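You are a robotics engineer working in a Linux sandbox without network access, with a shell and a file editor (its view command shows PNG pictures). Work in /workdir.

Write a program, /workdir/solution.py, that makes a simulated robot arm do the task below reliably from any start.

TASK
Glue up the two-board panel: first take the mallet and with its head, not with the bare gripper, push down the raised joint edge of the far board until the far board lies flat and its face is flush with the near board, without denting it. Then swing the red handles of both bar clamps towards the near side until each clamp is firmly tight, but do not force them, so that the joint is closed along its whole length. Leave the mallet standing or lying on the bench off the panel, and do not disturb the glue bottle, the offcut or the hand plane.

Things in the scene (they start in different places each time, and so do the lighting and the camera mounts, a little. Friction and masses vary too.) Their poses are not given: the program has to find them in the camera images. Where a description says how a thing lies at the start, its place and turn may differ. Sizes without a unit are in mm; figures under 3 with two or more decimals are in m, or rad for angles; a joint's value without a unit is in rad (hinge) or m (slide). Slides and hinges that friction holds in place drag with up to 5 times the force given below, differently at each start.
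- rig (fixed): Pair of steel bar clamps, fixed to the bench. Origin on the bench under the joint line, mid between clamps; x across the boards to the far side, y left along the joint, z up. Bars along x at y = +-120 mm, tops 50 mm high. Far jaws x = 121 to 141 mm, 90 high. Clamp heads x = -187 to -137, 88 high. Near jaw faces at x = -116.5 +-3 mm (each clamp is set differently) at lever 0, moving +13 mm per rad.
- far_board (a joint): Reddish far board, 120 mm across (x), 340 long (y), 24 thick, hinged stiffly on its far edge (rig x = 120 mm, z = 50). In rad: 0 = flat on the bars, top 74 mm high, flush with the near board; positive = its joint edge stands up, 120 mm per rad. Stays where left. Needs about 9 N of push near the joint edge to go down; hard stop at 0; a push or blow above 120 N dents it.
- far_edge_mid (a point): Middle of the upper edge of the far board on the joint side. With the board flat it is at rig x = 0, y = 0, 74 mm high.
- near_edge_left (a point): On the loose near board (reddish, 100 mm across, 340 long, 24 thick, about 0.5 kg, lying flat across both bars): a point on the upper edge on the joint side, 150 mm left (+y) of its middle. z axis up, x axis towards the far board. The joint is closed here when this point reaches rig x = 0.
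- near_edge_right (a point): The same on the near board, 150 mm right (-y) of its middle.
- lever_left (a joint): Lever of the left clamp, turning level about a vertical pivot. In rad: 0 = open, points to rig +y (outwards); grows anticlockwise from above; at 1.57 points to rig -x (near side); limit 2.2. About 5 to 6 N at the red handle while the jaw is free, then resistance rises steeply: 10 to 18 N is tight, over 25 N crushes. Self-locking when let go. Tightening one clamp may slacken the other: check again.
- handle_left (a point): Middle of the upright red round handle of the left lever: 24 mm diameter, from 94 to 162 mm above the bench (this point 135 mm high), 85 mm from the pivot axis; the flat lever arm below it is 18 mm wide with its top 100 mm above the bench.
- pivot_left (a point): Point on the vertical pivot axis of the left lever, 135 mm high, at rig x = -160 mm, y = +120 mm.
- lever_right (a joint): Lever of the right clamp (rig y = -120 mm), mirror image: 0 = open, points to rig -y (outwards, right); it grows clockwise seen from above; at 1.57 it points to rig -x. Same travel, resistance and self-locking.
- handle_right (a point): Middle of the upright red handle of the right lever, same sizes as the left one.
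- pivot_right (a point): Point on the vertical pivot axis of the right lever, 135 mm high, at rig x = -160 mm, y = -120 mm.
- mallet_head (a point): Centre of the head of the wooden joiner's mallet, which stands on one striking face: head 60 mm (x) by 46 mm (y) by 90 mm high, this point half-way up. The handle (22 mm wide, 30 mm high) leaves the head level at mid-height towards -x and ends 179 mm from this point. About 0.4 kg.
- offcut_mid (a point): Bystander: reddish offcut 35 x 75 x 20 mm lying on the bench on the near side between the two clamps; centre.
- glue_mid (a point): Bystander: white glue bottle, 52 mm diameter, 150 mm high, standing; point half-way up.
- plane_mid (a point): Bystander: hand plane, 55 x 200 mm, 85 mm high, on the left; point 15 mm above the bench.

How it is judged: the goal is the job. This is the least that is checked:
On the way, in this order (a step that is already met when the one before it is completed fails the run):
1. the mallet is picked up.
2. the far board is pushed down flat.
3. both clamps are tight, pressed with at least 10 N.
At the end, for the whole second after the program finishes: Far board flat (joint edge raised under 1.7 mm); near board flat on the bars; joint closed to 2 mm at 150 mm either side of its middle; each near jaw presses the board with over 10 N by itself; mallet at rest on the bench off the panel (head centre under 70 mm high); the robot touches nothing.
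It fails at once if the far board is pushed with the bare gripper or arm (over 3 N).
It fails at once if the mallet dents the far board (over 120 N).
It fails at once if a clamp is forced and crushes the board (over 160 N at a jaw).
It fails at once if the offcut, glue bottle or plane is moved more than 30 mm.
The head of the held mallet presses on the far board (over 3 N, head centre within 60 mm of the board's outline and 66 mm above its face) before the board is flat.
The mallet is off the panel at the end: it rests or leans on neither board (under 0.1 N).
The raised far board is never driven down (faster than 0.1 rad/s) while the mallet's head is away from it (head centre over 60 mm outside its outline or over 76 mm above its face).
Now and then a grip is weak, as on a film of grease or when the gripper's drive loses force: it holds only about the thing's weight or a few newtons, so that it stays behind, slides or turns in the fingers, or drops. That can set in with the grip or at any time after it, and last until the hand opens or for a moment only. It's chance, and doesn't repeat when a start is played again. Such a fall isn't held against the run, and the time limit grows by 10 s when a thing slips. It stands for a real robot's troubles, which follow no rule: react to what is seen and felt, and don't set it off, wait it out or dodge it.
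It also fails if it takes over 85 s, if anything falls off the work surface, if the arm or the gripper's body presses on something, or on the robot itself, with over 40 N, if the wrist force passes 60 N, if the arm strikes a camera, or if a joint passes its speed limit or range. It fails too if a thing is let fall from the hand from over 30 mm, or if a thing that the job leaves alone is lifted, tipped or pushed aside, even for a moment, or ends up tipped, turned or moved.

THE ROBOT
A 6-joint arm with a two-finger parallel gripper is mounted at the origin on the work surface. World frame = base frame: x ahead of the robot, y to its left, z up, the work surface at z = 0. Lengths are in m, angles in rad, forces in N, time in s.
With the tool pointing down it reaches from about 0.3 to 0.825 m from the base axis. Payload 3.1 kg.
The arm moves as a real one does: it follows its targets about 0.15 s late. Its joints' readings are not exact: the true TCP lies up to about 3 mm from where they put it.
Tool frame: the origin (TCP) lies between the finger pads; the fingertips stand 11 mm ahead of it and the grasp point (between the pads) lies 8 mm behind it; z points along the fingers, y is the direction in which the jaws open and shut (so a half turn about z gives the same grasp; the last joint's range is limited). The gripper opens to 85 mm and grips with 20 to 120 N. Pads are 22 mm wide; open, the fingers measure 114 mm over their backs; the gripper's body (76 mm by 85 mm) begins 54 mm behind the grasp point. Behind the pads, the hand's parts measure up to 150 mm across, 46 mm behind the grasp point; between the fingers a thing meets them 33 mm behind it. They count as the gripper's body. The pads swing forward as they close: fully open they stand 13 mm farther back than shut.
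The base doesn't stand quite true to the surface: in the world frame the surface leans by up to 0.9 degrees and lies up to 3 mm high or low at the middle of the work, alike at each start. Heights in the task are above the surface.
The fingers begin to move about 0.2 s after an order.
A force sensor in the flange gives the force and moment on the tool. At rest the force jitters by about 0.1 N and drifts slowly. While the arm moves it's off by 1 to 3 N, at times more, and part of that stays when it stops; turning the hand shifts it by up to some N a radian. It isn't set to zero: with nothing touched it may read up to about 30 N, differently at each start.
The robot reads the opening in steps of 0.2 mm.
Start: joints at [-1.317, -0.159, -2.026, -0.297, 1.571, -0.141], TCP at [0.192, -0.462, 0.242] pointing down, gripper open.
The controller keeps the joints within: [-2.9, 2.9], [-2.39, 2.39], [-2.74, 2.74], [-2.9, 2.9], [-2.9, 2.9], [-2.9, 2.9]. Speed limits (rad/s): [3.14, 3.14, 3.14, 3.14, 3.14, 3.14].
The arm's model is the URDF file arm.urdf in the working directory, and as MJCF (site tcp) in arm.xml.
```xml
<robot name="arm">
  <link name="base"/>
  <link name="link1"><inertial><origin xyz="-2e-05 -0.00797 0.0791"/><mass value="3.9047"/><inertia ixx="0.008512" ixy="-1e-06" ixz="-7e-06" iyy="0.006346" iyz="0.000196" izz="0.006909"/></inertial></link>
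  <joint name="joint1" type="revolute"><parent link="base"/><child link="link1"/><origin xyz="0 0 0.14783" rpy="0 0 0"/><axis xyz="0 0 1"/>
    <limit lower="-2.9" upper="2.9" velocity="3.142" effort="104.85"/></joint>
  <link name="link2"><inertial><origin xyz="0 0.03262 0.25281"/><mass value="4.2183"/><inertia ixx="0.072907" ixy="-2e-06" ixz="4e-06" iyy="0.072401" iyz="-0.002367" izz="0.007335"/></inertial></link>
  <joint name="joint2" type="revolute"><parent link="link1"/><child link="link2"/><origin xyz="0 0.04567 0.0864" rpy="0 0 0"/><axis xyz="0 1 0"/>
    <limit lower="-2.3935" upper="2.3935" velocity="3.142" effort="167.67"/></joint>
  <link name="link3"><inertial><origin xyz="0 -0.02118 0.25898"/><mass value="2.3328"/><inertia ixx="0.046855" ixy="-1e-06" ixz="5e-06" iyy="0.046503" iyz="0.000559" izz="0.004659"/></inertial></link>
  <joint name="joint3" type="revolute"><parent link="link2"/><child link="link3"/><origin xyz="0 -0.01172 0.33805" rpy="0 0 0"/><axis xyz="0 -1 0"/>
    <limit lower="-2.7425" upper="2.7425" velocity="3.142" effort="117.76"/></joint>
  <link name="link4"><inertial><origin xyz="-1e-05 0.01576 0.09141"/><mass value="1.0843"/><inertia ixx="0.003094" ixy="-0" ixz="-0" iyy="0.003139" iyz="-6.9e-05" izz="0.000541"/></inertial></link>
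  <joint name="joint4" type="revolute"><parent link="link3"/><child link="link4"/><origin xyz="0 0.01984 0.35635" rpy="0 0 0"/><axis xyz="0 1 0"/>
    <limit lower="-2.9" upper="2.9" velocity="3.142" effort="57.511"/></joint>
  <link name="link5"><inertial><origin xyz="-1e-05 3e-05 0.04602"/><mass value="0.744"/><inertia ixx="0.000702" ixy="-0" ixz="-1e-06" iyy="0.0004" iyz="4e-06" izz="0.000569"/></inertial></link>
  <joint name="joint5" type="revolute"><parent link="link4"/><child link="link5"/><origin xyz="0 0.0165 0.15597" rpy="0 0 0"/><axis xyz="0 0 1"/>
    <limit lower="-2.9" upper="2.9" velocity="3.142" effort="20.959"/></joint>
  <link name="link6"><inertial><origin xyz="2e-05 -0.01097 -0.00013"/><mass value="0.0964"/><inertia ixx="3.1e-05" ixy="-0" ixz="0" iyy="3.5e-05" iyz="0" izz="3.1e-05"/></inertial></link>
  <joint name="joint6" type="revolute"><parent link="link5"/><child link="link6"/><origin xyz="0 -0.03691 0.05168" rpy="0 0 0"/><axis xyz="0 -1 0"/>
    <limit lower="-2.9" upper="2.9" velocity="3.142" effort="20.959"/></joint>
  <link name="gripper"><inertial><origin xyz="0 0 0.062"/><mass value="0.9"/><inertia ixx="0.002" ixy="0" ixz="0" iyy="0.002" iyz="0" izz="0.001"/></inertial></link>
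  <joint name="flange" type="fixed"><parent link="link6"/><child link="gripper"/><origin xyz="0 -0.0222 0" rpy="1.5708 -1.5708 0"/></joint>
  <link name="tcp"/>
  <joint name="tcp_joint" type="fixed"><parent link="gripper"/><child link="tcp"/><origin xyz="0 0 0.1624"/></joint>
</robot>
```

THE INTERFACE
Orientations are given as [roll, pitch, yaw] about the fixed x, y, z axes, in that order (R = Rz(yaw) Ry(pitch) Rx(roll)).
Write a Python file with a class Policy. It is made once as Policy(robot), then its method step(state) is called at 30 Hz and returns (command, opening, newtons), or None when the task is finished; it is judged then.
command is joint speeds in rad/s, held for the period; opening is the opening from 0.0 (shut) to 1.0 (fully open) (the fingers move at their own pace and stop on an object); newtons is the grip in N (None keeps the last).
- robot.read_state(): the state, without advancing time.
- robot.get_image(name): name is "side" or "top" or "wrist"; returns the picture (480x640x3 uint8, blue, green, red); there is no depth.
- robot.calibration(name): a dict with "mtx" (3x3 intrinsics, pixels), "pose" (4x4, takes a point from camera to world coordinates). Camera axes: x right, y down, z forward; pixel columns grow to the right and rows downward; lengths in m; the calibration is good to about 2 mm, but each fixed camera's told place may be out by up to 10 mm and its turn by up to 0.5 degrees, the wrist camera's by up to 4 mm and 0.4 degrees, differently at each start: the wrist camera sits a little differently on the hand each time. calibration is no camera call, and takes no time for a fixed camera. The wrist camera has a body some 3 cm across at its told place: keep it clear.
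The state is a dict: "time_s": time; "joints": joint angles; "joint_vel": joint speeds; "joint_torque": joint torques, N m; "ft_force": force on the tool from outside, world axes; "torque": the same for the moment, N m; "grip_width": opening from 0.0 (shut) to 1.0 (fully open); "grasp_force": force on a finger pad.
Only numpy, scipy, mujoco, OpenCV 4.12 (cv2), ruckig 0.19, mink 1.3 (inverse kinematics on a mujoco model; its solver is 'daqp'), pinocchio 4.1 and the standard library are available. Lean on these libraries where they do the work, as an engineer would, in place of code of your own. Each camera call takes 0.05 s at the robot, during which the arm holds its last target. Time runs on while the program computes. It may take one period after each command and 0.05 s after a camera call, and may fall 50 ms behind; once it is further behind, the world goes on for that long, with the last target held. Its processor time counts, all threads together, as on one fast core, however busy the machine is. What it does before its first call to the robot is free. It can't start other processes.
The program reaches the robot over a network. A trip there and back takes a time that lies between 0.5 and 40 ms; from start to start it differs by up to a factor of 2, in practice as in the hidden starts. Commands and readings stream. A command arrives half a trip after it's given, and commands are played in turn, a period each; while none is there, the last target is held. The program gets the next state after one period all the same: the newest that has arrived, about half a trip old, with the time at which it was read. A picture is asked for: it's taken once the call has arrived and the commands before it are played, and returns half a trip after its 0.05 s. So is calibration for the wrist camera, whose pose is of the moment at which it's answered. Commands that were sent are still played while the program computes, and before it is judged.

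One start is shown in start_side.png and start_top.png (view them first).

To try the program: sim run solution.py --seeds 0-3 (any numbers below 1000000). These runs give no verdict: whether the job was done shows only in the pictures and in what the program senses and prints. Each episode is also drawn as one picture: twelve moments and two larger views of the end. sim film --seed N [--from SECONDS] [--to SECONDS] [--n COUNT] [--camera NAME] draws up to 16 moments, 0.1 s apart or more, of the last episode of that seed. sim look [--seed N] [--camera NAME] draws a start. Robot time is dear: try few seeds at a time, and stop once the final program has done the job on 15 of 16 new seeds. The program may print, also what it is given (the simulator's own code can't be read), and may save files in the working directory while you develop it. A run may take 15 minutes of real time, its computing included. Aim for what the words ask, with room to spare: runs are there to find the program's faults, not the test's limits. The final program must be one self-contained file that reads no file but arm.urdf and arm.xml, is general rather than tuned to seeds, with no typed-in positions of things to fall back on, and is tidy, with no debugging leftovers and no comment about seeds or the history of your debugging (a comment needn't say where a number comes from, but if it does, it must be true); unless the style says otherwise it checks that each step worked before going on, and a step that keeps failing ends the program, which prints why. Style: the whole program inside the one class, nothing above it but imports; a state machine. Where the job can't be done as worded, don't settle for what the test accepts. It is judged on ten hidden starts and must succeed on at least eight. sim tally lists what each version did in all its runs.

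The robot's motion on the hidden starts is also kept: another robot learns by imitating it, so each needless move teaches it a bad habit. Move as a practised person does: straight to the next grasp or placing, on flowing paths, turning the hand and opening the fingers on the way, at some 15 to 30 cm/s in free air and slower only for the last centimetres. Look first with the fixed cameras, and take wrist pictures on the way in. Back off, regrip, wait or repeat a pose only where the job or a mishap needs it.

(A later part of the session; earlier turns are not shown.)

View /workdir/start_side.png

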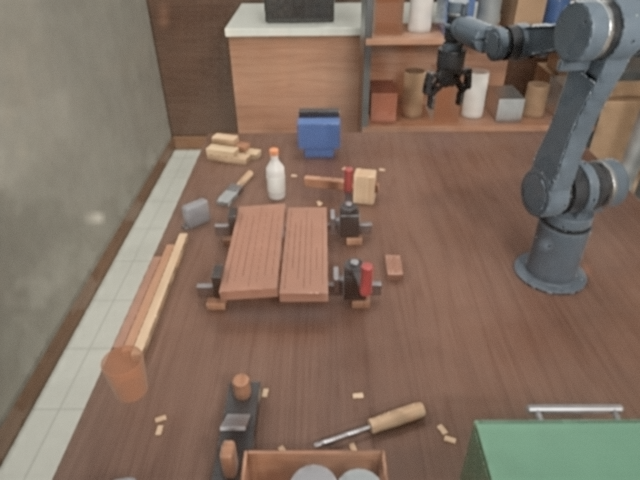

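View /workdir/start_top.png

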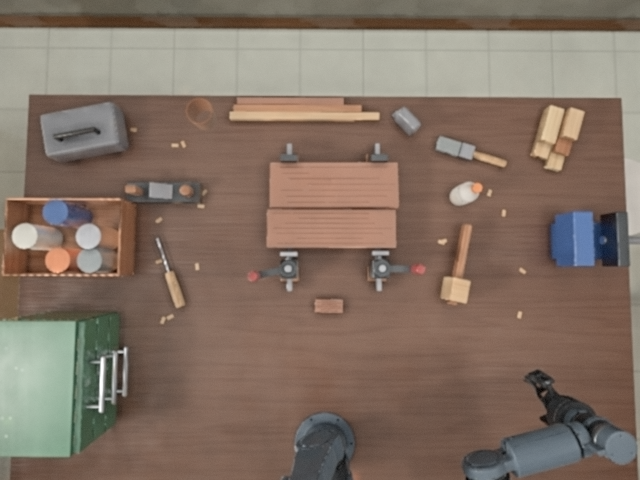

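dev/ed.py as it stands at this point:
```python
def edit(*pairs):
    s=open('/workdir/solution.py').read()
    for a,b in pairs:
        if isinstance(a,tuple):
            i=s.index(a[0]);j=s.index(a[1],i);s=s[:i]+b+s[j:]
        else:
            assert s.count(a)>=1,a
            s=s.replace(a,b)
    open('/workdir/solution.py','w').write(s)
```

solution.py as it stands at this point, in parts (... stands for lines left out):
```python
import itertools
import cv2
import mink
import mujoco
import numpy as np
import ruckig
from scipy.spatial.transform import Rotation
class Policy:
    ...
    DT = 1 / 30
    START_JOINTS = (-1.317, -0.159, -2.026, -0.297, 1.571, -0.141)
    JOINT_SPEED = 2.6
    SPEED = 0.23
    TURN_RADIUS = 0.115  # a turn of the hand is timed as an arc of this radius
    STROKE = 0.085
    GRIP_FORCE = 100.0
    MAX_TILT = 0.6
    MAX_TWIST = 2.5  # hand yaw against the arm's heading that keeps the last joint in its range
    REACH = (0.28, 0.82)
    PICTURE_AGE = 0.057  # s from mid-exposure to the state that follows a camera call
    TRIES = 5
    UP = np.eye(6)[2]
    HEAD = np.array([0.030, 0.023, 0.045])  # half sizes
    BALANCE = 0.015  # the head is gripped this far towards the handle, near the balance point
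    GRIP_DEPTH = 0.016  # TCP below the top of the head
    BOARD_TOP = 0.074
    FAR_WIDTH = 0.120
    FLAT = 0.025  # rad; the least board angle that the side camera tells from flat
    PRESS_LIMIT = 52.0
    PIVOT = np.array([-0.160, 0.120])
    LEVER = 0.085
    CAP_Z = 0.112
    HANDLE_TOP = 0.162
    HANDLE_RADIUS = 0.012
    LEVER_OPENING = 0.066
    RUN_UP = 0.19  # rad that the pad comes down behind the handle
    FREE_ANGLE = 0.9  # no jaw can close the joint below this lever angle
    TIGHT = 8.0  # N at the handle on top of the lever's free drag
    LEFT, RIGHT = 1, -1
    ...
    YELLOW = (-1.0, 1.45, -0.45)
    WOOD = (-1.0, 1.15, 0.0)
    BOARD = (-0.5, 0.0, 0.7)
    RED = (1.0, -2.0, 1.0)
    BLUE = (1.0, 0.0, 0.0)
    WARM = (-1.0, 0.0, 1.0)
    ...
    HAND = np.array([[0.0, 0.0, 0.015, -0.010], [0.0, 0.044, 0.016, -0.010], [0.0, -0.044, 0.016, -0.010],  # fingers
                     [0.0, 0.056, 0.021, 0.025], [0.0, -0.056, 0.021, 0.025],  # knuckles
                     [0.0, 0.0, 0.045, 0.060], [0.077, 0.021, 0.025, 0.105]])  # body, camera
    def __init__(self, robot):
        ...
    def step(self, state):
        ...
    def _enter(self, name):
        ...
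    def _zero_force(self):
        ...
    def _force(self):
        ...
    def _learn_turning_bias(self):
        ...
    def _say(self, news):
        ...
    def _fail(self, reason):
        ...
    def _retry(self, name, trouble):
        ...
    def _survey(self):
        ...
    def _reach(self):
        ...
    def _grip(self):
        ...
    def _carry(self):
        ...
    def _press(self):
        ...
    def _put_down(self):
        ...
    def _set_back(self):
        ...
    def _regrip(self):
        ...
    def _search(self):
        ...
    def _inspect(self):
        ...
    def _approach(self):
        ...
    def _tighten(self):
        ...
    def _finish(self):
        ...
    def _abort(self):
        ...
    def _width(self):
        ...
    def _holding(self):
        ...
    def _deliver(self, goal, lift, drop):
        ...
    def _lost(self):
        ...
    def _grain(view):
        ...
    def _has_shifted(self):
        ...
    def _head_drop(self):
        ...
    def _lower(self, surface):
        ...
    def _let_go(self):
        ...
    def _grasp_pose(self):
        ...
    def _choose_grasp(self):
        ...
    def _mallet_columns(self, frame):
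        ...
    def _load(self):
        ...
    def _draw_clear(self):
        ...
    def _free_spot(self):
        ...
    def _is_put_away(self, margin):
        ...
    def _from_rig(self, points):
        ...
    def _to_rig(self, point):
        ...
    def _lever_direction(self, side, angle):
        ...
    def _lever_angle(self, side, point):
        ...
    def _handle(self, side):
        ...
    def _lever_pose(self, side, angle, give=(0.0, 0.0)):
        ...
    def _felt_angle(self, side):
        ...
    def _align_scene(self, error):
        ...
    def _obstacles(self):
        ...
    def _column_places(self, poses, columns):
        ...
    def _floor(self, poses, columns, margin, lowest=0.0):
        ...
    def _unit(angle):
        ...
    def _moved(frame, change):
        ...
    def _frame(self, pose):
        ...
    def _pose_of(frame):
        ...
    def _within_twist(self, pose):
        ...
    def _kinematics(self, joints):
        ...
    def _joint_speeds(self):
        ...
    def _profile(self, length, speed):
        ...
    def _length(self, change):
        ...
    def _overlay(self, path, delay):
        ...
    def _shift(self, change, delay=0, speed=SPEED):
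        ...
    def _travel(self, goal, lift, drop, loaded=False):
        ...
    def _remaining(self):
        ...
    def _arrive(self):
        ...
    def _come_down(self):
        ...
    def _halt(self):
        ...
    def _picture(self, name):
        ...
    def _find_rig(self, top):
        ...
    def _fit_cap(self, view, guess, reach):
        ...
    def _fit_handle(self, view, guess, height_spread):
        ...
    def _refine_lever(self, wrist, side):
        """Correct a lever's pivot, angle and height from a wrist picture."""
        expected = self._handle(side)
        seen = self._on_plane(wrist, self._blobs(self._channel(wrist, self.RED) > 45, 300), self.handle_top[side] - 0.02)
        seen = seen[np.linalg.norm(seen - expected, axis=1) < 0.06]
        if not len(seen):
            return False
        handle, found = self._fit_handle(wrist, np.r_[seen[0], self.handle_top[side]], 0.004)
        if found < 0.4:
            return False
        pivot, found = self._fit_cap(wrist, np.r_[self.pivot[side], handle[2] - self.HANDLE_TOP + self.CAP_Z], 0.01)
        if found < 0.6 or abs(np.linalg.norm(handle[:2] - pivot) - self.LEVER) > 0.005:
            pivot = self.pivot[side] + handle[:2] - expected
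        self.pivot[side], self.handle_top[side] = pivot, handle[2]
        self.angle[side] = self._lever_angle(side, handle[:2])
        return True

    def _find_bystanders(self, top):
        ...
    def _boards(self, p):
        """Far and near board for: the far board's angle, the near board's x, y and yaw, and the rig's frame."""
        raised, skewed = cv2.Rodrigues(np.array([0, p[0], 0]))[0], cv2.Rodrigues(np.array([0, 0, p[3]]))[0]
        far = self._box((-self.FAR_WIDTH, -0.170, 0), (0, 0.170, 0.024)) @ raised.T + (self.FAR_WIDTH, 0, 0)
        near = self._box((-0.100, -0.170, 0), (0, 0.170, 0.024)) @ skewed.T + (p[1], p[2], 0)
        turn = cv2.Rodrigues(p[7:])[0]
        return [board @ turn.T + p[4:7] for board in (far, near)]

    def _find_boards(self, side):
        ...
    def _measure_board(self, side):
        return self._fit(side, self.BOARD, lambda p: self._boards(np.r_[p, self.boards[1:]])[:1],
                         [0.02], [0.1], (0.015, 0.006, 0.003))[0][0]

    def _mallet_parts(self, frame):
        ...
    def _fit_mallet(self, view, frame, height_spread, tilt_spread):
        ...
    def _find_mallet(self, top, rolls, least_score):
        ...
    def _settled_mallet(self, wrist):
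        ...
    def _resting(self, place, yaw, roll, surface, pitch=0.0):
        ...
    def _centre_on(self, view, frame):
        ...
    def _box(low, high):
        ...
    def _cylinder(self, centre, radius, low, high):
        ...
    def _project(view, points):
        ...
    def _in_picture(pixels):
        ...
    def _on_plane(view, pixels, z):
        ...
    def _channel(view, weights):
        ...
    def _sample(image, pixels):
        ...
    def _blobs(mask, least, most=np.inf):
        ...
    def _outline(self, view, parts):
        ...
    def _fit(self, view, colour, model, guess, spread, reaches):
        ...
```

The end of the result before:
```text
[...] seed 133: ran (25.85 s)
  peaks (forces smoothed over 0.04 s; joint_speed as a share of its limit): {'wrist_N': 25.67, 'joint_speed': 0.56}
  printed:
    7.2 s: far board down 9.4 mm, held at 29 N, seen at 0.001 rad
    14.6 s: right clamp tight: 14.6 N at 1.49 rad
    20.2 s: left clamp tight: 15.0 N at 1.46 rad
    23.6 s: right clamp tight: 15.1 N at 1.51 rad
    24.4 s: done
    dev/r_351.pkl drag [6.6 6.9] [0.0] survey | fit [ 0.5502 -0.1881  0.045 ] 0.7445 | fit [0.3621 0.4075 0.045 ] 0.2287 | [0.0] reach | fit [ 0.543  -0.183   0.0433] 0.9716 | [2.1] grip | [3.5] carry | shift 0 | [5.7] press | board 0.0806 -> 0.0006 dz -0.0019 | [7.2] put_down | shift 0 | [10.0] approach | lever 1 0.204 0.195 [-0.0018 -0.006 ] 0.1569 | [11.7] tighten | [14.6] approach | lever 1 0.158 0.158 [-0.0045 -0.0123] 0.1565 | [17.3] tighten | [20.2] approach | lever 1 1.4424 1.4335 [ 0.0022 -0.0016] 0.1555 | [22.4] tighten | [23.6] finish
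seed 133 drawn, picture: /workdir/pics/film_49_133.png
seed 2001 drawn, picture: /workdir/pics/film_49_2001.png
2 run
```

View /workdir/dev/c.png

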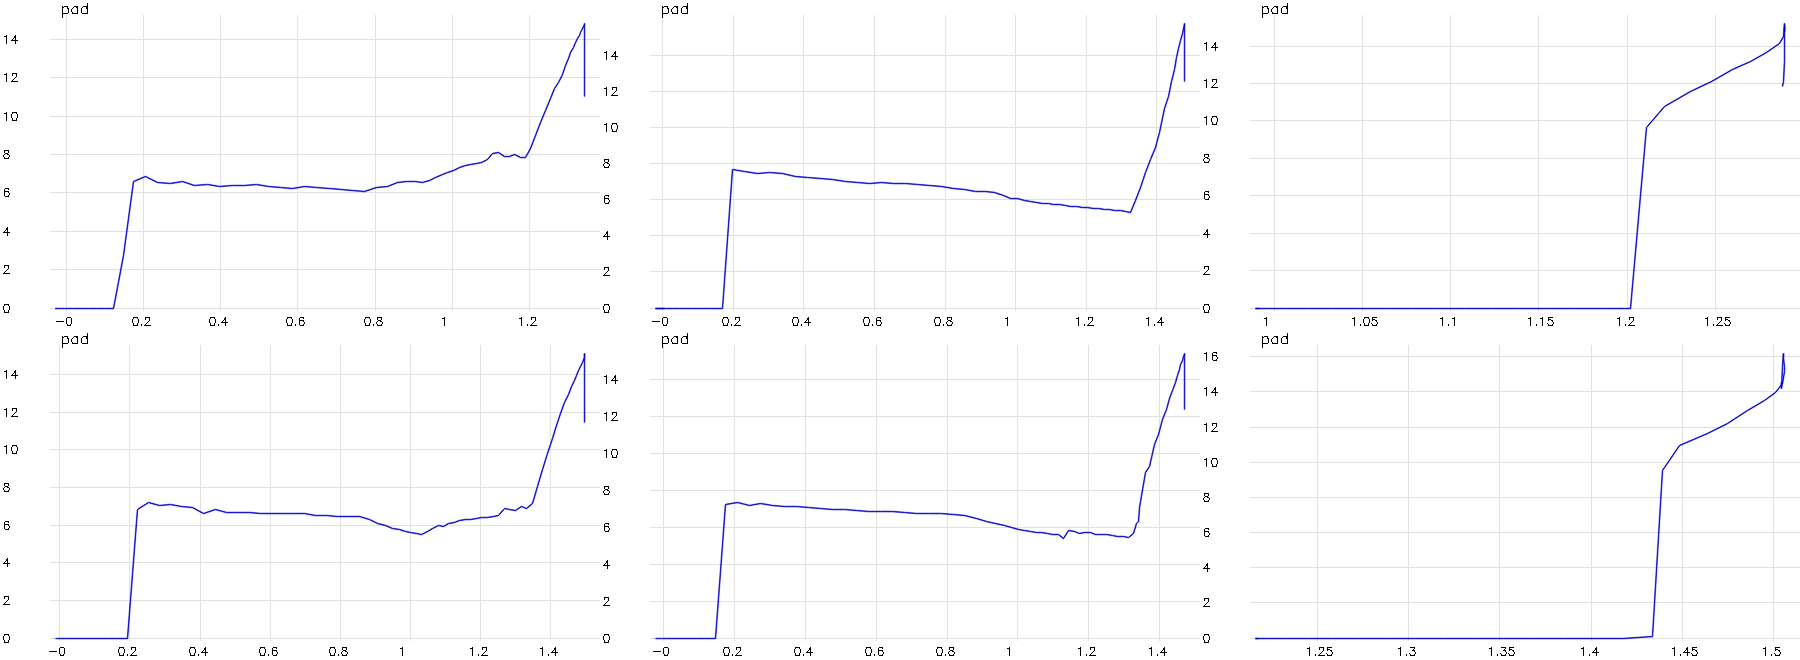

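```bash
cd /workdir; python3 - <<'E'
import sys;sys.path.insert(0,'dev')
from ed import edit
edit(
(("        pivot, found = self._fit_cap(wrist","        self.pivot[side], self.handle_top"),'''        guess = self.pivot[side] + handle[:2] - expected
        pivot, found = self._fit_cap(wrist, np.r_[guess, handle[2] - self.HANDLE_TOP + self.CAP_Z], 0.01)
        if found < 0.6 or abs(np.linalg.norm(handle[:2] - pivot) - self.LEVER) > 0.006:
            pivot = guess
'''),
)
E
sed -n '88,135p;555,800p' solution.py; wc -l solution.py;  awk 'length>125{print FNR": "length}' solution.py; python3 - <<'E'
import re
s=open('/workdir/solution.py').read()
for n in set(re.findall(r'def (\w+)',s))|set(re.findall(r'^    ([A-Z_]+) =',s,re.M))|set(re.findall(r'self\.(\w+)',s)):
    if len(re.findall(r'\b'+n+r'\b',s))<2: print('unused',n)
E
```

```text
        self.empty_for = 0
        self.side = self.RIGHT
        self.drag = {}
        self.tightened = set()
        self.states = {
            'survey': self._survey, 'reach': self._reach, 'grip': self._grip, 'carry': self._carry,
            'press': self._press, 'put_down': self._put_down, 'approach': self._approach, 'tighten': self._tighten,
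            'finish': self._finish, 'set_back': self._set_back, 'regrip': self._regrip, 'search': self._search,
            'inspect': self._inspect, 'abort': self._abort}
        self._enter('survey')

    def step(self, state):
        self.now = state
        self.tool = self._kinematics(state['joints'])
        self.forces = self.forces[-8:] + [state['ft_force'] - self.tool[:3, :2] @ self.turning_bias]
        if self.state in ('reach', 'approach') and state['grasp_force'] < 0.2:
            self.idle_forces.append((np.c_[self.tool[:2, :2], np.eye(2)], state['ft_force'][:2]))
        self.empty_for = self.empty_for + 1 if state['grasp_force'] < 0.2 else 0
        while True:
            try:
                next(self.running)
                return self._joint_speeds(), self.opening, self.GRIP_FORCE
            except StopIteration as ended:
                if ended.value is None:
                    return None
                self._enter(ended.value)

    def _enter(self, name):
        self.state = name
        self.running = self.states[name]()

    def _zero_force(self):
        self.bias = np.median(self.forces, axis=0)

    def _force(self):
        """The force on the tool since it was zeroed, in world axes."""
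        return np.median(self.forces[-3:], axis=0) - self.bias

    def _learn_turning_bias(self):
        """Fit the part of the force sensor's bias that turns with the hand to its readings in free air."""
        rows, readings = zip(*self.idle_forces)
        self.turning_bias = np.linalg.lstsq(np.vstack(rows), np.concatenate(readings), rcond=None)[0][:2]

    def _say(self, news):
        print(f"{self.now['time_s']:.1f} s: {news}")

    def _fail(self, reason):
        self.reason = reason
    def _to_rig(self, point):
        c, s = self._unit(self.rig_yaw)
        return np.array([[c, s], [-s, c]]) @ (point - self.rig)

    def _lever_direction(self, side, angle):
        return self._unit(self.rig_yaw + side * (np.pi / 2 + angle))

    def _lever_angle(self, side, point):
        offset = point - self.pivot[side]
        return np.arctan2(offset @ self._lever_direction(side, np.pi / 2), offset @ self._lever_direction(side, 0.0))

    def _handle(self, side):
        return self.pivot[side] + self.LEVER * self._lever_direction(side, self.angle[side])

    def _lever_pose(self, side, angle, give=(0.0, 0.0)):
        """The hand with its camera over the pivot and its rear pad against the handle at this lever angle."""
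        place = (self.pivot[side] + (self.LEVER + give[0]) * self._lever_direction(side, angle)
                 + (self.LEVER_OPENING / 2 - self.HANDLE_RADIUS) * self._lever_direction(side, angle + np.pi / 2))
        return np.r_[place, self.handle_top[side] - 0.020 + give[1], self.rig_yaw + side * (angle - np.pi / 2), 0, 0]

    def _felt_angle(self, side):
        """The angle of a lever whose handle touches the rear pad."""
        return self._lever_angle(side, self.tool[:2, 3] - side * (self._width() / 2 - self.HANDLE_RADIUS) * self.tool[:2, 1])

    def _align_scene(self, error):
        """Carry the first wrist fix of the mallet over to all that the top camera has placed."""
        self.cameras['top']['pose'] = self._moved(self.cameras['top']['pose'], np.r_[error, 0, 0, 0])
        self.rig = self.rig + error[:2]
        self.pivot = {side: pivot + error[:2] for side, pivot in self.pivot.items()}
        self.bottles = [bottle + error[:2] for bottle in self.bottles]
        self.bench = error[2]
        self.handle_top = {side: self.HANDLE_TOP + self.bench for side in self.pivot}
        self.aligned = True

    def _obstacles(self):
        """Rounded rectangles: centre, yaw, half sizes, corner radius, height."""
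        boxes = [((0.005, 0.0), (0.117, 0.175), self.BOARD_TOP + self.FAR_WIDTH * self.board_angle),  # panel
                 ((-0.27, 0.0), (0.12, 0.11), 0.02)]  # the bench between the clamps, where the offcut lies
        things = [(bottle, 0.0, (0, 0), 0.034, 0.165) for bottle in self.bottles]
        for side, pivot in self.pivot.items():
            y = side * self.PIVOT[1]
            boxes += [((-0.02, y), (0.205, 0.012), 0.05),  # bar
                      ((0.131, y), (0.012, 0.025), 0.09),  # far jaw
                      ((-0.15, y), (0.04, 0.027), self.CAP_Z)]  # clamp head
            handle, heading = self._handle(side), self.rig_yaw + side * (np.pi / 2 + self.angle[side])
            things += [((pivot + handle) / 2, heading, (self.LEVER / 2, 0), 0.01, 0.10),  # lever arm
                       (handle, 0.0, (0, 0), self.HANDLE_RADIUS, self.HANDLE_TOP)]
        return things + [(self._from_rig(centre), self.rig_yaw, half, 0.0, height) for centre, half, height in boxes]

    def _column_places(self, poses, columns):
        c, s = self._unit(poses[:, 3:4])
        return poses[:, None, :2] + np.dstack([c * columns[:, 0] - s * columns[:, 1], s * columns[:, 0] + c * columns[:, 1]])

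    def _floor(self, poses, columns, margin, lowest=0.0):
        """For each pose, the least TCP height at which the columns pass over all obstacles within the margin."""
        points = self._column_places(poses, columns)
        floor = np.full(len(poses), -np.inf)
        for centre, yaw, half, radius, height in self._obstacles():
            if height >= lowest:
                c, s = self._unit(yaw)
                outside = np.maximum(np.abs((points - centre) @ np.array([[c, -s], [s, c]])) - half, 0.0)
                near = np.linalg.norm(outside, axis=2) < radius + columns[:, 2] + margin
                floor = np.maximum(floor, np.where(near, self.bench + height + margin - columns[:, 3], -np.inf).max(axis=1))
        return floor

    # ---------------------------------------------------------------- motion

    @staticmethod
    def _unit(angle):
        return np.array([np.cos(angle), np.sin(angle)])

    @staticmethod
    def _moved(frame, change):
        """The frame shifted by change[:3] and turned about its origin by the rotation vector change[3:]."""
        moved = frame.copy()
        moved[:3, :3] = cv2.Rodrigues(change[3:])[0] @ frame[:3, :3]
        moved[:3, 3] += change[:3]
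        return moved

    def _frame(self, pose):
        c, s = self._unit(pose[3])
        down = np.array([[c, s, 0, 0], [s, -c, 0, 0], [0, 0, -1, 0], [0, 0, 0, 1.0]])
        return self._moved(down, np.r_[pose[:3], pose[4:], 0.0])

    @staticmethod
    def _pose_of(frame):
        tilt = Rotation.align_vectors(frame[:3, 2], (0, 0, -1))[0]
        ahead = tilt.inv().apply(frame[:3, 0])
        return np.r_[frame[:3, 3], np.arctan2(ahead[1], ahead[0]), tilt.as_rotvec()[:2]]

    def _within_twist(self, pose):
        return np.abs(pose[..., 3] - np.arctan2(pose[..., 1], pose[..., 0])) < self.MAX_TWIST

    def _kinematics(self, joints):
        self.data.qpos[:] = joints
        mujoco.mj_kinematics(self.model, self.data)
        site = self.data.site('tcp')
        frame = np.eye(4)
        frame[:3] = np.c_[site.xmat.reshape(3, 3), site.xpos]
        return frame

    def _joint_speeds(self):
        if len(self.plan):
            self.pose, self.plan = self.pose + self.plan[0], self.plan[1:]
        self.tcp_task.set_target(mink.SE3.from_matrix(self._frame(self.pose)))
        before = self.arm.q
        for _ in range(2):
            velocity = mink.solve_ik(self.arm, [self.tcp_task], self.DT, 'daqp', 1e-6, limits=self.limits)
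            self.arm.integrate_inplace(velocity, self.DT)
        speeds = (self.arm.q - before) / self.DT
        speeds /= max(1.0, np.abs(speeds).max() / self.JOINT_SPEED)
        self.arm.update(before + speeds * self.DT)
        return speeds

    def _profile(self, length, speed):
        """Shares of a jerk-limited move, from 0 to 1, one per period."""
        length = max(length, 1e-5)
        request = ruckig.InputParameter(1)
        request.target_position = [length]
        request.max_velocity, request.max_acceleration, request.max_jerk = [speed], [0.9], [6.0]
        move = ruckig.Trajectory(1)
        ruckig.Ruckig(1).calculate(request, move)
        times = np.linspace(0, move.duration, int(move.duration / self.DT) + 2)
        return np.array([move.at_time(t)[0][0] for t in times]) / length

    def _length(self, change):
        return max(np.linalg.norm(change[:3]), self.TURN_RADIUS * abs(change[3]), 0.3 * np.linalg.norm(change[4:]))

    def _overlay(self, path, delay):
        """Add a path to the plan, starting after delay periods; overlapping moves blend."""
        end = delay + len(path) - 1
        self.plan = np.vstack([self.plan, np.zeros((max(0, end - len(self.plan)), 6))])
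        self.plan[delay:end] += np.diff(path, axis=0)

    def _shift(self, change, delay=0, speed=SPEED):
        self._overlay(self._profile(self._length(change), speed)[:, None] * change, delay)

    def _travel(self, goal, lift, drop, loaded=False):
        """Plan an arc to goal over or around the obstacles, leaving and arriving upright by lift and drop."""
        start = self.pose + self.plan.sum(axis=0)
        columns = np.vstack([self.HAND, self._load()]) if loaded else self.HAND
        change = (goal - start) * (1, 1, 0, 1, 1, 1)
        routes = []
        for bow in (0.0, 0.1, -0.1, 0.2, -0.2):
            length = self._length(change * np.r_[[1 + 3 * bow ** 2] * 2, np.ones(4)])
            share = self._profile(length, self.SPEED)
            path = start + share[:, None] * change
            path[:, :2] += bow * np.sin(np.pi * share)[:, None] * (-change[1], change[0])
            floor = self._floor(path, columns, 0.02)
            under_way = np.minimum(share, 1 - share) * length > 0.004
            floor[~under_way] = -np.inf
            # Peaking a little over what must be cleared lets the rise and the fall blend into the level move.
            clear = max(floor.max(), start[2] + lift if lift else 0.0, goal[2] + drop if drop else 0.0)
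            peak = max(start[2], goal[2], clear + 0.012)
            routes.append((length + 2 * peak + 0.05 * abs(bow), path, floor, peak, np.flatnonzero(under_way)))
        _, path, floor, peak, moving = min(routes, key=lambda route: route[0])
        if len(moving):
            floor[moving[0]] = max(floor[moving[0]], start[2] + lift)
            floor[moving[-1]] = max(floor[moving[-1]], goal[2] + drop)
        rise = start[2] + (peak - start[2]) * self._profile(peak - start[2], 0.85 * self.SPEED)
        fall = goal[2] + (peak - goal[2]) * self._profile(peak - goal[2], 0.7 * self.SPEED)
        lead = max(0, np.max(np.searchsorted(rise, floor - 1e-6) - np.arange(len(floor))))
        trail = max(0, np.max(np.searchsorted(fall, floor[::-1] - 1e-6) - np.arange(len(floor))))
        delay = max(0, len(self.plan) - 6)
        self._overlay(rise[:, None] * self.UP, delay)
        self._overlay(path, delay + lead)
        self._overlay(fall[::-1, None] * self.UP, delay + max(len(rise) - 3, lead + len(path) + trail - len(fall), 0))

    def _remaining(self):
        """Level distance that the plan has still to cover."""
        return self._length(np.abs(self.plan).sum(axis=0) * (1, 1, 0, 1, 1, 1))

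    def _arrive(self):
        while len(self.plan):
            yield
        for _ in range(4):
            yield

    def _come_down(self):
        """Play the plan to its last moments; False, with the hand stopped, if the fingers land on something."""
        self._zero_force()
        while len(self.plan) > 2:
            if self._force()[2] > 9.0:
                self.plan, self.pose[:3] = self.plan[:0], self.tool[:3, 3] + (0, 0, 0.003)
                return False
            yield
        return True

    def _halt(self):
        self.plan = self.plan[:6] * np.linspace(0.85, 0.1, 6)[:len(self.plan), None]
        while len(self.plan):
            yield

    # ---------------------------------------------------------------- finding things

    def _picture(self, name):
        """A view: the image with its camera's intrinsics and pose."""
        view = dict(self.cameras[name], image=self.robot.get_image(name))
        if name == 'wrist':
            after = self.robot.read_state()
            share = 1.0 - self.PICTURE_AGE / max(0.05, after['time_s'] - self.now['time_s'])
            view['pose'] = self._kinematics(self.now['joints'] * (1 - share) + after['joints'] * share) @ view['pose']
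            colourless = np.uint8(self._channel(view, self.WARM) < 15)
            colourless[:300] = 0  # the hand shows only in the lower part of the picture
            view['hand'] = cv2.dilate(colourless, np.ones((9, 9)))
        return view

    def _find_rig(self, top):
        """Place the rig by the two bright pivot caps, each a lever's length from a red handle."""
        handles = self._on_plane(top, self._blobs(self._channel(top, self.RED) > 55, 20), 0.150)
        blue = self._channel(top, self.BLUE)
        spot = cv2.GaussianBlur(blue, (0, 0), 1.3) - cv2.GaussianBlur(blue, (0, 0), 4.0)
        grey = cv2.blur(self._channel(top, self.WARM), (9, 9)) < 18
        peaks = np.argwhere((spot == cv2.dilate(spot, np.ones((5, 5)))) & (spot > 12) & grey)[:, ::-1]
        clamps = []
        for peak, cap in zip(peaks, self._on_plane(top, peaks, self.CAP_Z)):
            for handle in handles[np.abs(np.linalg.norm(handles - cap, axis=1) - self.LEVER) < 0.008]:
                ring = self._project(top, self._cylinder(cap, 0.015, self.CAP_Z, self.CAP_Z))
                clamps.append((blue[peak[1], peak[0]] - np.percentile(self._sample(blue, ring[None]), 90), cap, handle))
        pairs = [(left, right) for left, right in itertools.permutations(clamps, 2)
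                 if left[1][1] > right[1][1] and abs(np.linalg.norm(left[1] - right[1]) - 2 * self.PIVOT[1]) < 0.012]
        if not pairs:
            return False
        best = dict(zip((self.LEFT, self.RIGHT), max(pairs, key=lambda pair: min(pair[0][0], pair[1][0]))))
        self.pivot = {side: self._fit_cap(top, np.r_[cap, self.CAP_Z], 0.004)[0] for side, (_, cap, _) in best.items()}
        across = self.pivot[self.LEFT] - self.pivot[self.RIGHT]
        self.rig_yaw = np.arctan2(-across[0], across[1])
        self.rig = self.pivot[self.RIGHT] + across / 2 - self.PIVOT[0] * self._unit(self.rig_yaw)
        self.angle = {side: self._lever_angle(side, self._fit_handle(top, np.r_[handle, self.HANDLE_TOP], 1e-4)[0][:2])
                      for side, (_, _, handle) in best.items()}
        return True

    def _fit_cap(self, view, guess, reach):
        return self._fit(view, self.BLUE, lambda p: [self._cylinder(p, 0.009, guess[2], guess[2])],
                         guess[:2], (0.01, 0.01), (reach, 0.004, 0.002))

    def _fit_handle(self, view, guess, height_spread):
        return self._fit(view, self.RED, lambda p: [self._cylinder(p[:2], self.HANDLE_RADIUS, p[2] - 0.061, p[2] - 0.001)],
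                         guess, (0.02, 0.02, height_spread), (0.015, 0.008, 0.004, 0.003))

    def _refine_lever(self, wrist, side):
        """Correct a lever's pivot, angle and height from a wrist picture."""
        expected = self._handle(side)
        seen = self._on_plane(wrist, self._blobs(self._channel(wrist, self.RED) > 45, 300), self.handle_top[side] - 0.02)
        seen = seen[np.linalg.norm(seen - expected, axis=1) < 0.06]
        if not len(seen):
1026 solution.py
unused __init__
```

```bash
cd /workdir; grep -o 'def [a-z_]*' solution.py | sort | uniq -d; md5sum solution.py; sim run solution.py --seeds 3000-3007 | grep -v -e drawn -e printed: | sed 's/peaks.*: {/{/'
```

```text
35b2ee1d5b507e132b11205e8eda0cf0  solution.py
seed 3000: ran (25.61 s)
  {'wrist_N': 27.62, 'joint_speed': 0.6}
    7.4 s: far board down 8.8 mm, held at 28 N, seen at 0.003 rad
    15.0 s: right clamp tight: 14.9 N at 1.28 rad
    19.9 s: left clamp tight: 15.1 N at 1.19 rad
    23.5 s: right clamp tight: 14.8 N at 1.29 rad
    24.3 s: done
seed 3001: ran (26.71 s)
  {'wrist_N': 25.51, 'joint_speed': 0.6}
    7.1 s: far board down 9.7 mm, held at 28 N, seen at 0.002 rad
    15.6 s: right clamp tight: 14.8 N at 1.31 rad
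    20.8 s: left clamp tight: 15.0 N at 1.29 rad
    24.6 s: right clamp tight: 14.6 N at 1.36 rad
    25.4 s: done
seed 3002: ran (26.27 s)
  {'wrist_N': 26.79, 'joint_speed': 0.59}
    6.5 s: far board down 8.6 mm, held at 29 N, seen at 0.007 rad
    15.0 s: right clamp tight: 16.2 N at 1.51 rad
    20.7 s: left clamp tight: 14.8 N at 1.52 rad
    24.2 s: right clamp tight: 16.2 N at 1.51 rad
    25.0 s: done
seed 3003: ran (25.25 s)
  {'wrist_N': 25.37, 'joint_speed': 0.59}
    6.4 s: far board down 9.8 mm, held at 28 N, seen at -0.007 rad
    13.8 s: right clamp tight: 14.5 N at 1.42 rad
    19.6 s: left clamp tight: 14.8 N at 1.48 rad
    23.1 s: right clamp tight: 14.5 N at 1.38 rad
    23.9 s: done
seed 3004: ran (43.31 s, 0.53 s of it while the program computed)
  {'wrist_N': 51.5, 'joint_speed': 0.32}
    6.4 s: the far board is still raised; next: regrip
    13.9 s: the far board is still raised; next: regrip
    21.2 s: the far board is still raised; next: regrip
    28.7 s: the far board is still raised; next: regrip
    34.4 s: the mallet slid in the fingers while pressing; next: regrip
    42.0 s: giving up: the far board is still raised (5 times)
seed 3005: ran (25.75 s)
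  {'wrist_N': 28.64, 'joint_speed': 0.6}
    6.4 s: far board down 5.5 mm, held at 29 N, seen at 0.001 rad
    14.4 s: right clamp tight: 15.2 N at 1.46 rad
    20.0 s: left clamp tight: 14.6 N at 1.31 rad
    23.6 s: right clamp tight: 15.6 N at 1.46 rad
    24.4 s: done
seed 3006: ran (26.55 s)
  {'wrist_N': 27.58, 'joint_speed': 0.63}
    6.6 s: far board down 9.8 mm, held at 28 N, seen at -0.002 rad
    15.3 s: right clamp tight: 15.0 N at 1.52 rad
    20.9 s: left clamp tight: 15.1 N at 1.46 rad
    24.4 s: right clamp tight: 14.9 N at 1.53 rad
    25.2 s: done
seed 3007: ran (25.64 s)
  {'wrist_N': 26.42, 'joint_speed': 0.59}
    6.8 s: far board down 8.8 mm, held at 29 N, seen at 0.010 rad
    14.3 s: right clamp tight: 14.7 N at 1.39 rad
    20.0 s: left clamp tight: 15.0 N at 1.54 rad
    23.5 s: right clamp tight: 14.5 N at 1.43 rad
    24.3 s: done
8 run
```

```bash
cd /workdir; (cat solution.py dev/wrap.py; cat <<'E'

_W=Policy
class Policy(_W):
    def _regrip(s):
        s._shift(.06*s.UP);yield from s._arrive()
E
) > dev/t.py; sim run dev/t.py --seeds 3004; cat > dev/m10.py <<'E'
import pickle,sys,cv2,numpy as np,glob,os
sys.path.insert(0,'.')
from solution import Policy
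np.set_printoptions(precision=4,suppress=True,linewidth=190)
p=Policy(None);f=max(glob.glob('dev/r_*.pkl'),key=os.path.getmtime);out=[]
L2,P2=pickle.load(open(f,'rb'))
top,side=[dict(x['cam'],image=x['image']) for x in P2[:2]];p._find_rig(top);p._find_boards(side)
v=[dict(x['cam'],image=x['image']) for x in P2 if x['state']=='press'][0];a=p._measure_board(v);print(p.boards,a,p.rig,p.rig_yaw)
A=lambda k:np.array([l[k] for l in L2]);m=A('tag')=='press';z=A('T')[m,2,3];f=A('ft_force')[m,2];f-=np.median(f[:8]);print(np.c_[z*1e3,f][f>2].T.round(1))
for vv,b in((side,p.boards),(v,np.r_[a,p.boards[1:]])):
    im=cv2.resize(vv['image'],None,fx=5,fy=5,interpolation=cv2.INTER_CUBIC);parts=p._boards(b);i,j,s,_=p._outline(vv,parts);px=p._project(vv,np.vstack(parts))
    for q in px[i]*(1-s)+px[j]*s: cv2.circle(im,(int((q[0]+.5)*5),int((q[1]+.5)*5)),2,(0,255,0),-1)
    c=px.mean(0)*5;out.append(im[int(c[1])-400:int(c[1])+400,int(c[0])-450:int(c[0])+450])
cv2.imwrite('dev/a.png',np.hstack(out))
E
python3 dev/m10.py
```

View /workdir/dev/a.png

```text
seed 3004: ran (8.67 s)
  peaks (forces smoothed over 0.04 s; joint_speed as a share of its limit): {'wrist_N': 27.66, 'joint_speed': 0.23}
  printed:
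    6.4 s: the far board is still raised; next: regrip
    dev/r_903.pkl drag [] [0.0] survey | fit [ 0.3046 -0.3213  0.045 ] 0.6763 | [0.0] reach | fit [ 0.293  -0.323   0.0418] 0.6508 | [1.0] grip | [2.3] carry | shift 0 | [5.0] press | board 0.0768 -> 0.0337 dz -0.0026 | [6.4] regrip
seed 3004 drawn, picture: /workdir/pics/film_58_3004.png
1 run
[ 0.0768 -0.0094  0.0021 -0.0015  0.6062  0.0375  0.0427 -0.0083 -0.0054 -0.0425] 0.03365089063690035 [0.6072 0.0434] -0.04038971714613819
[[148.1 148.  148.  147.5 146.5 145.3 144.1 143.  142.3 142.3 142.2 142.2 142.2 142.2 142.2 142.2 142.2 142.1]
 [  4.    7.8   9.5   9.8   9.6   9.6   8.2   7.9  13.8  14.8  18.   20.2  22.1  23.7  25.8  27.2  27.8  29.5]]
```

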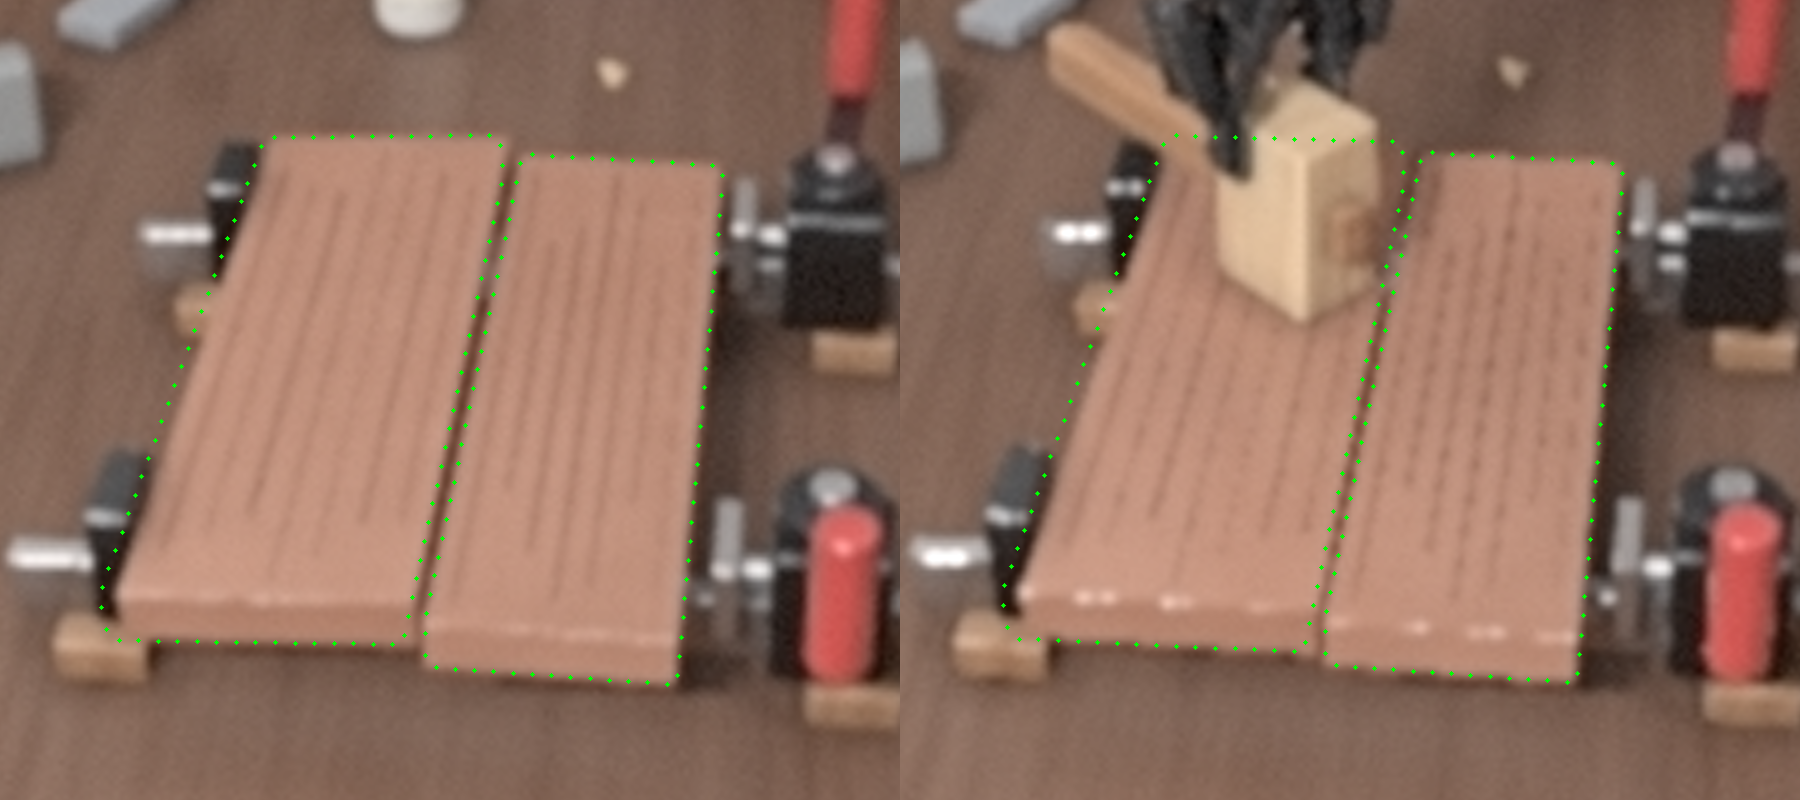

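```bash
cd /workdir; cat > dev/m11.py <<'E'
import pickle,sys,cv2,numpy as np,glob,os,time
sys.path.insert(0,'.')
from solution import Policy
np.set_printoptions(precision=1,suppress=True,linewidth=200)
D=[]
for f in sorted(glob.glob('dev/r_*.pkl')):
    L,P=pickle.load(open(f,'rb'));v=[x for x in P if x['state']=='press' and x['name']=='side']
    if v: D.append([dict(x['cam'],image=x['image']) for x in (P[0],P[1],v[-1])])
L,P=pickle.load(open('dev/e0.pkl','rb'));D.append([P[0],P[1],[v for v in P[2:] if v['name']=='side'][0]])
rng=np.random.default_rng(0)
def trial(name,ch,starts,reaches,free=False):
    R=[];t=time.process_time()
    for top,side,after in D:
        p=Policy.__new__(Policy);p.BOARD=ch;p._find_rig(top);r=[];rig=p.rig.copy()
        for k in range(6):
            p.rig=rig+rng.uniform(-.01,.01,2)*(k>0)
            sp=(0.05,0.004,0.006,0.015,0.015,0.015,0.01,0.015,0.015,0.015)
            g=np.array((0.08,-0.007,0,0,*p.rig,0.05,0,0,p.rig_yaw))
            fits=[p._fit(side,ch,p._boards,g+np.eye(10)[4]*d,sp,reaches) for d in starts]
            p.boards,f=max(fits,key=lambda x:x[1])
            if free: a=p._fit(after,ch,p._boards,np.r_[.02,p.boards[1:]],(.1,.002,.002,.005,.001,.001,.001,.002,.002,.002),(.012,.006,.003))[0][0]
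            else: a=p._measure_board(after)
            r.append(a)
        R.append(r)
    R=np.array(R)*1e3;print(name,'mean',R.mean().round(1),'std',R.std().round(1),'max',abs(R).max().round(1),R[np.arange(len(R)),abs(R).argmax(1)])
r0=(0.025,0.015,0.008,0.004,0.003);r1=(0.02,0.012,0.008,0.006,0.004,0.003);r2=(.012,.008,.005,.003,.003)
for ch in((-.5,0,.7),(-.2,0,.5),(0,0,.4),(-.3,-.2,.8)):
    trial(f'{ch} single',ch,[0],r0);trial(f'{ch} multi',ch,[-.016,-.008,0,.008,.016],r2);trial(f'{ch} multi3',ch,[-.012,0,.012],r1)
E
python3 dev/m11.py
```

```text
(-0.5, 0, 0.7) single mean 6.4 std 9.7 max 34.3 [10.   2.3 11.8  1.9 -0.9 -3.1  9.4 12.5 10.4 -8.4 34.3  8.  -3.3]
(-0.5, 0, 0.7) multi mean 5.8 std 8.2 max 36.2 [10.3  7.6 12.3  1.8 -0.7 -2.5  9.2 12.1 10.5 -7.9 36.2 24.3 -4.5]
(-0.5, 0, 0.7) multi3 mean 6.6 std 10.2 max 36.8 [10.   4.7 12.3  1.8 -0.7 -2.7  9.6 17.8 10.6 -7.6 36.8  8.6 -5.9]
(-0.2, 0, 0.5) single mean 5.7 std 9.7 max 32.4 [  9.8   1.9  11.5   1.8  -0.8  -3.7   9.5 -17.3   9.   -6.5  32.4   9.5  -5.7]
(-0.2, 0, 0.5) multi mean 2.8 std 10.4 max 41.3 [-24.5   1.6  11.6  -1.7  -1.  -41.3   8.8 -16.6  10.6  -6.   14.8  10.4  -6.5]
(-0.2, 0, 0.5) multi3 mean 6.5 std 9.8 max 33.7 [ 9.3  3.  11.7 -1.9 -1.   1.   9.3 16.9 10.2 -6.2 33.7  9.6 -6.6]
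(0, 0, 0.4) single mean 6.2 std 9.7 max 34.1 [ 9.2  1.7 11.1 -3.7 -1.3 -2.7  9.9 17.5  8.9 -5.5 34.1 17.7 -5.7]
(0, 0, 0.4) multi mean 5.2 std 9.0 max 31.7 [-27.4   2.2  11.7  -3.   -0.7  19.1  10.    9.3  10.   16.4  31.7  10.8  -6. ]
(0, 0, 0.4) multi3 mean 6.3 std 9.6 max 34.6 [ 9.8  2.6 11.8 -2.2 -1.  -3.2 10.1 18.   9.4 -5.3 34.6 10.6 -6.2]
(-0.3, -0.2, 0.8) single mean 6.0 std 9.6 max 34.0 [ 9.5  3.3 11.5  1.8 -0.9 -1.9  9.3 12.5  9.3 -6.6 34.   9.  -6.6]
(-0.3, -0.2, 0.8) multi mean 4.3 std 10.6 max 34.9 [  9.5   4.2  12.1   1.3  -0.4 -34.9   9.9  17.6  10.6  -6.3  33.   22.8  -6.7]
(-0.3, -0.2, 0.8) multi3 mean 6.3 std 10.2 max 36.7 [ 9.6  2.3 11.8 -1.1 -0.8 -1.8 10.1 16.8 10.2 -6.7 36.7  8.3 -6.5]
```

```bash
cd /workdir; python3 - <<'E'
import sys;sys.path.insert(0,'dev')
from ed import edit
edit(
("        turn = cv2.Rodrigues(p[7:])[0]\n        return [board @ turn.T + p[4:7] for board in (far, near)]",
"        cover = self._box((-0.025, -0.150, 0.010), (0.020, 0.140, 0.026))  # hides the gap, which blur widens\n        turn = cv2.Rodrigues(p[7:])[0]\n        return [part @ turn.T + p[4:7] for part in (far, near, cover)]"),
("self.boards[1:]])[:1],","self.boards[1:]]),"),
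)
E
sed -i "s/^for ch in.*/for ch in((-.5,0,.7),(-.2,0,.5)):/; s/trial(f'{ch} multi',ch,\[-.016,-.008,0,.008,.016\],r2)/trial(f'{ch} long',ch,[0],(.025,.015,.01,.008,.006,.004,.003));trial(f'{ch} free',ch,[0],r0,True)/" dev/m11.py; python3 dev/m11.py; python3 dev/m10.py
```

View /workdir/dev/a.png

```text
(-0.5, 0, 0.7) single mean 5.6 std 8.1 max 20.6 [ 10.6   2.4  12.7  -1.5  -2.6   9.1   9.9  20.6  17.8 -11.   13.2   7.   -3.3]
(-0.5, 0, 0.7) long mean 5.7 std 8.6 max 24.1 [ 10.3   3.6  13.1  -1.5  -2.7   7.2  10.  -24.1  17.2 -10.1  14.    7.9  -4.4]
(-0.5, 0, 0.7) free mean 5.2 std 8.5 max 23.1 [ 10.    2.   12.7  -1.8  -1.8   7.7   9.2 -23.1  16.4 -10.6  13.5   7.2  -5. ]
(-0.5, 0, 0.7) multi3 mean 6.8 std 8.4 max 35.4 [10.1  2.8 14.8 -1.4 -2.2  8.9 10.1 35.4 18.3 -8.8 13.5  7.8 -3.4]
(-0.2, 0, 0.5) single mean 6.0 std 8.3 max 29.5 [10.3  2.1 11.9 -1.8 -3.   7.2  8.7 29.5 17.2 -9.3 14.4  8.3 -4.8]
(-0.2, 0, 0.5) long mean 5.5 std 8.4 max 20.1 [  9.3   2.9  11.8  -1.9  -3.5   7.3   9.8  20.1  17.4  -9.5  13.6 -13.5  -5. ]
(-0.2, 0, 0.5) free mean 5.8 std 7.7 max 19.5 [10.   1.2 13.2 -1.9 -2.5  7.5  9.5 19.5 15.4 -9.1 14.   8.  -3.8]
(-0.2, 0, 0.5) multi3 mean 6.0 std 8.2 max 19.8 [ 10.2   2.7  13.8  -2.1  -2.7   7.4  10.1  19.8  18.2  -8.7  14.4 -14.3  -4.5]
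[ 0.064  -0.0038  0.004  -0.0068  0.6008  0.0395  0.0456 -0.0057 -0.0032 -0.0367] 0.012828145902748804 [0.6072 0.0434] -0.04038971714613819
[[148.1 148.  148.  147.5 146.5 145.3 144.1 143.  142.3 142.3 142.2 142.2 142.2 142.2 142.2 142.2 142.2 142.1]
 [  4.    7.8   9.5   9.8   9.6   9.6   8.2   7.9  13.8  14.8  18.   20.2  22.1  23.7  25.8  27.2  27.8  29.5]]
```

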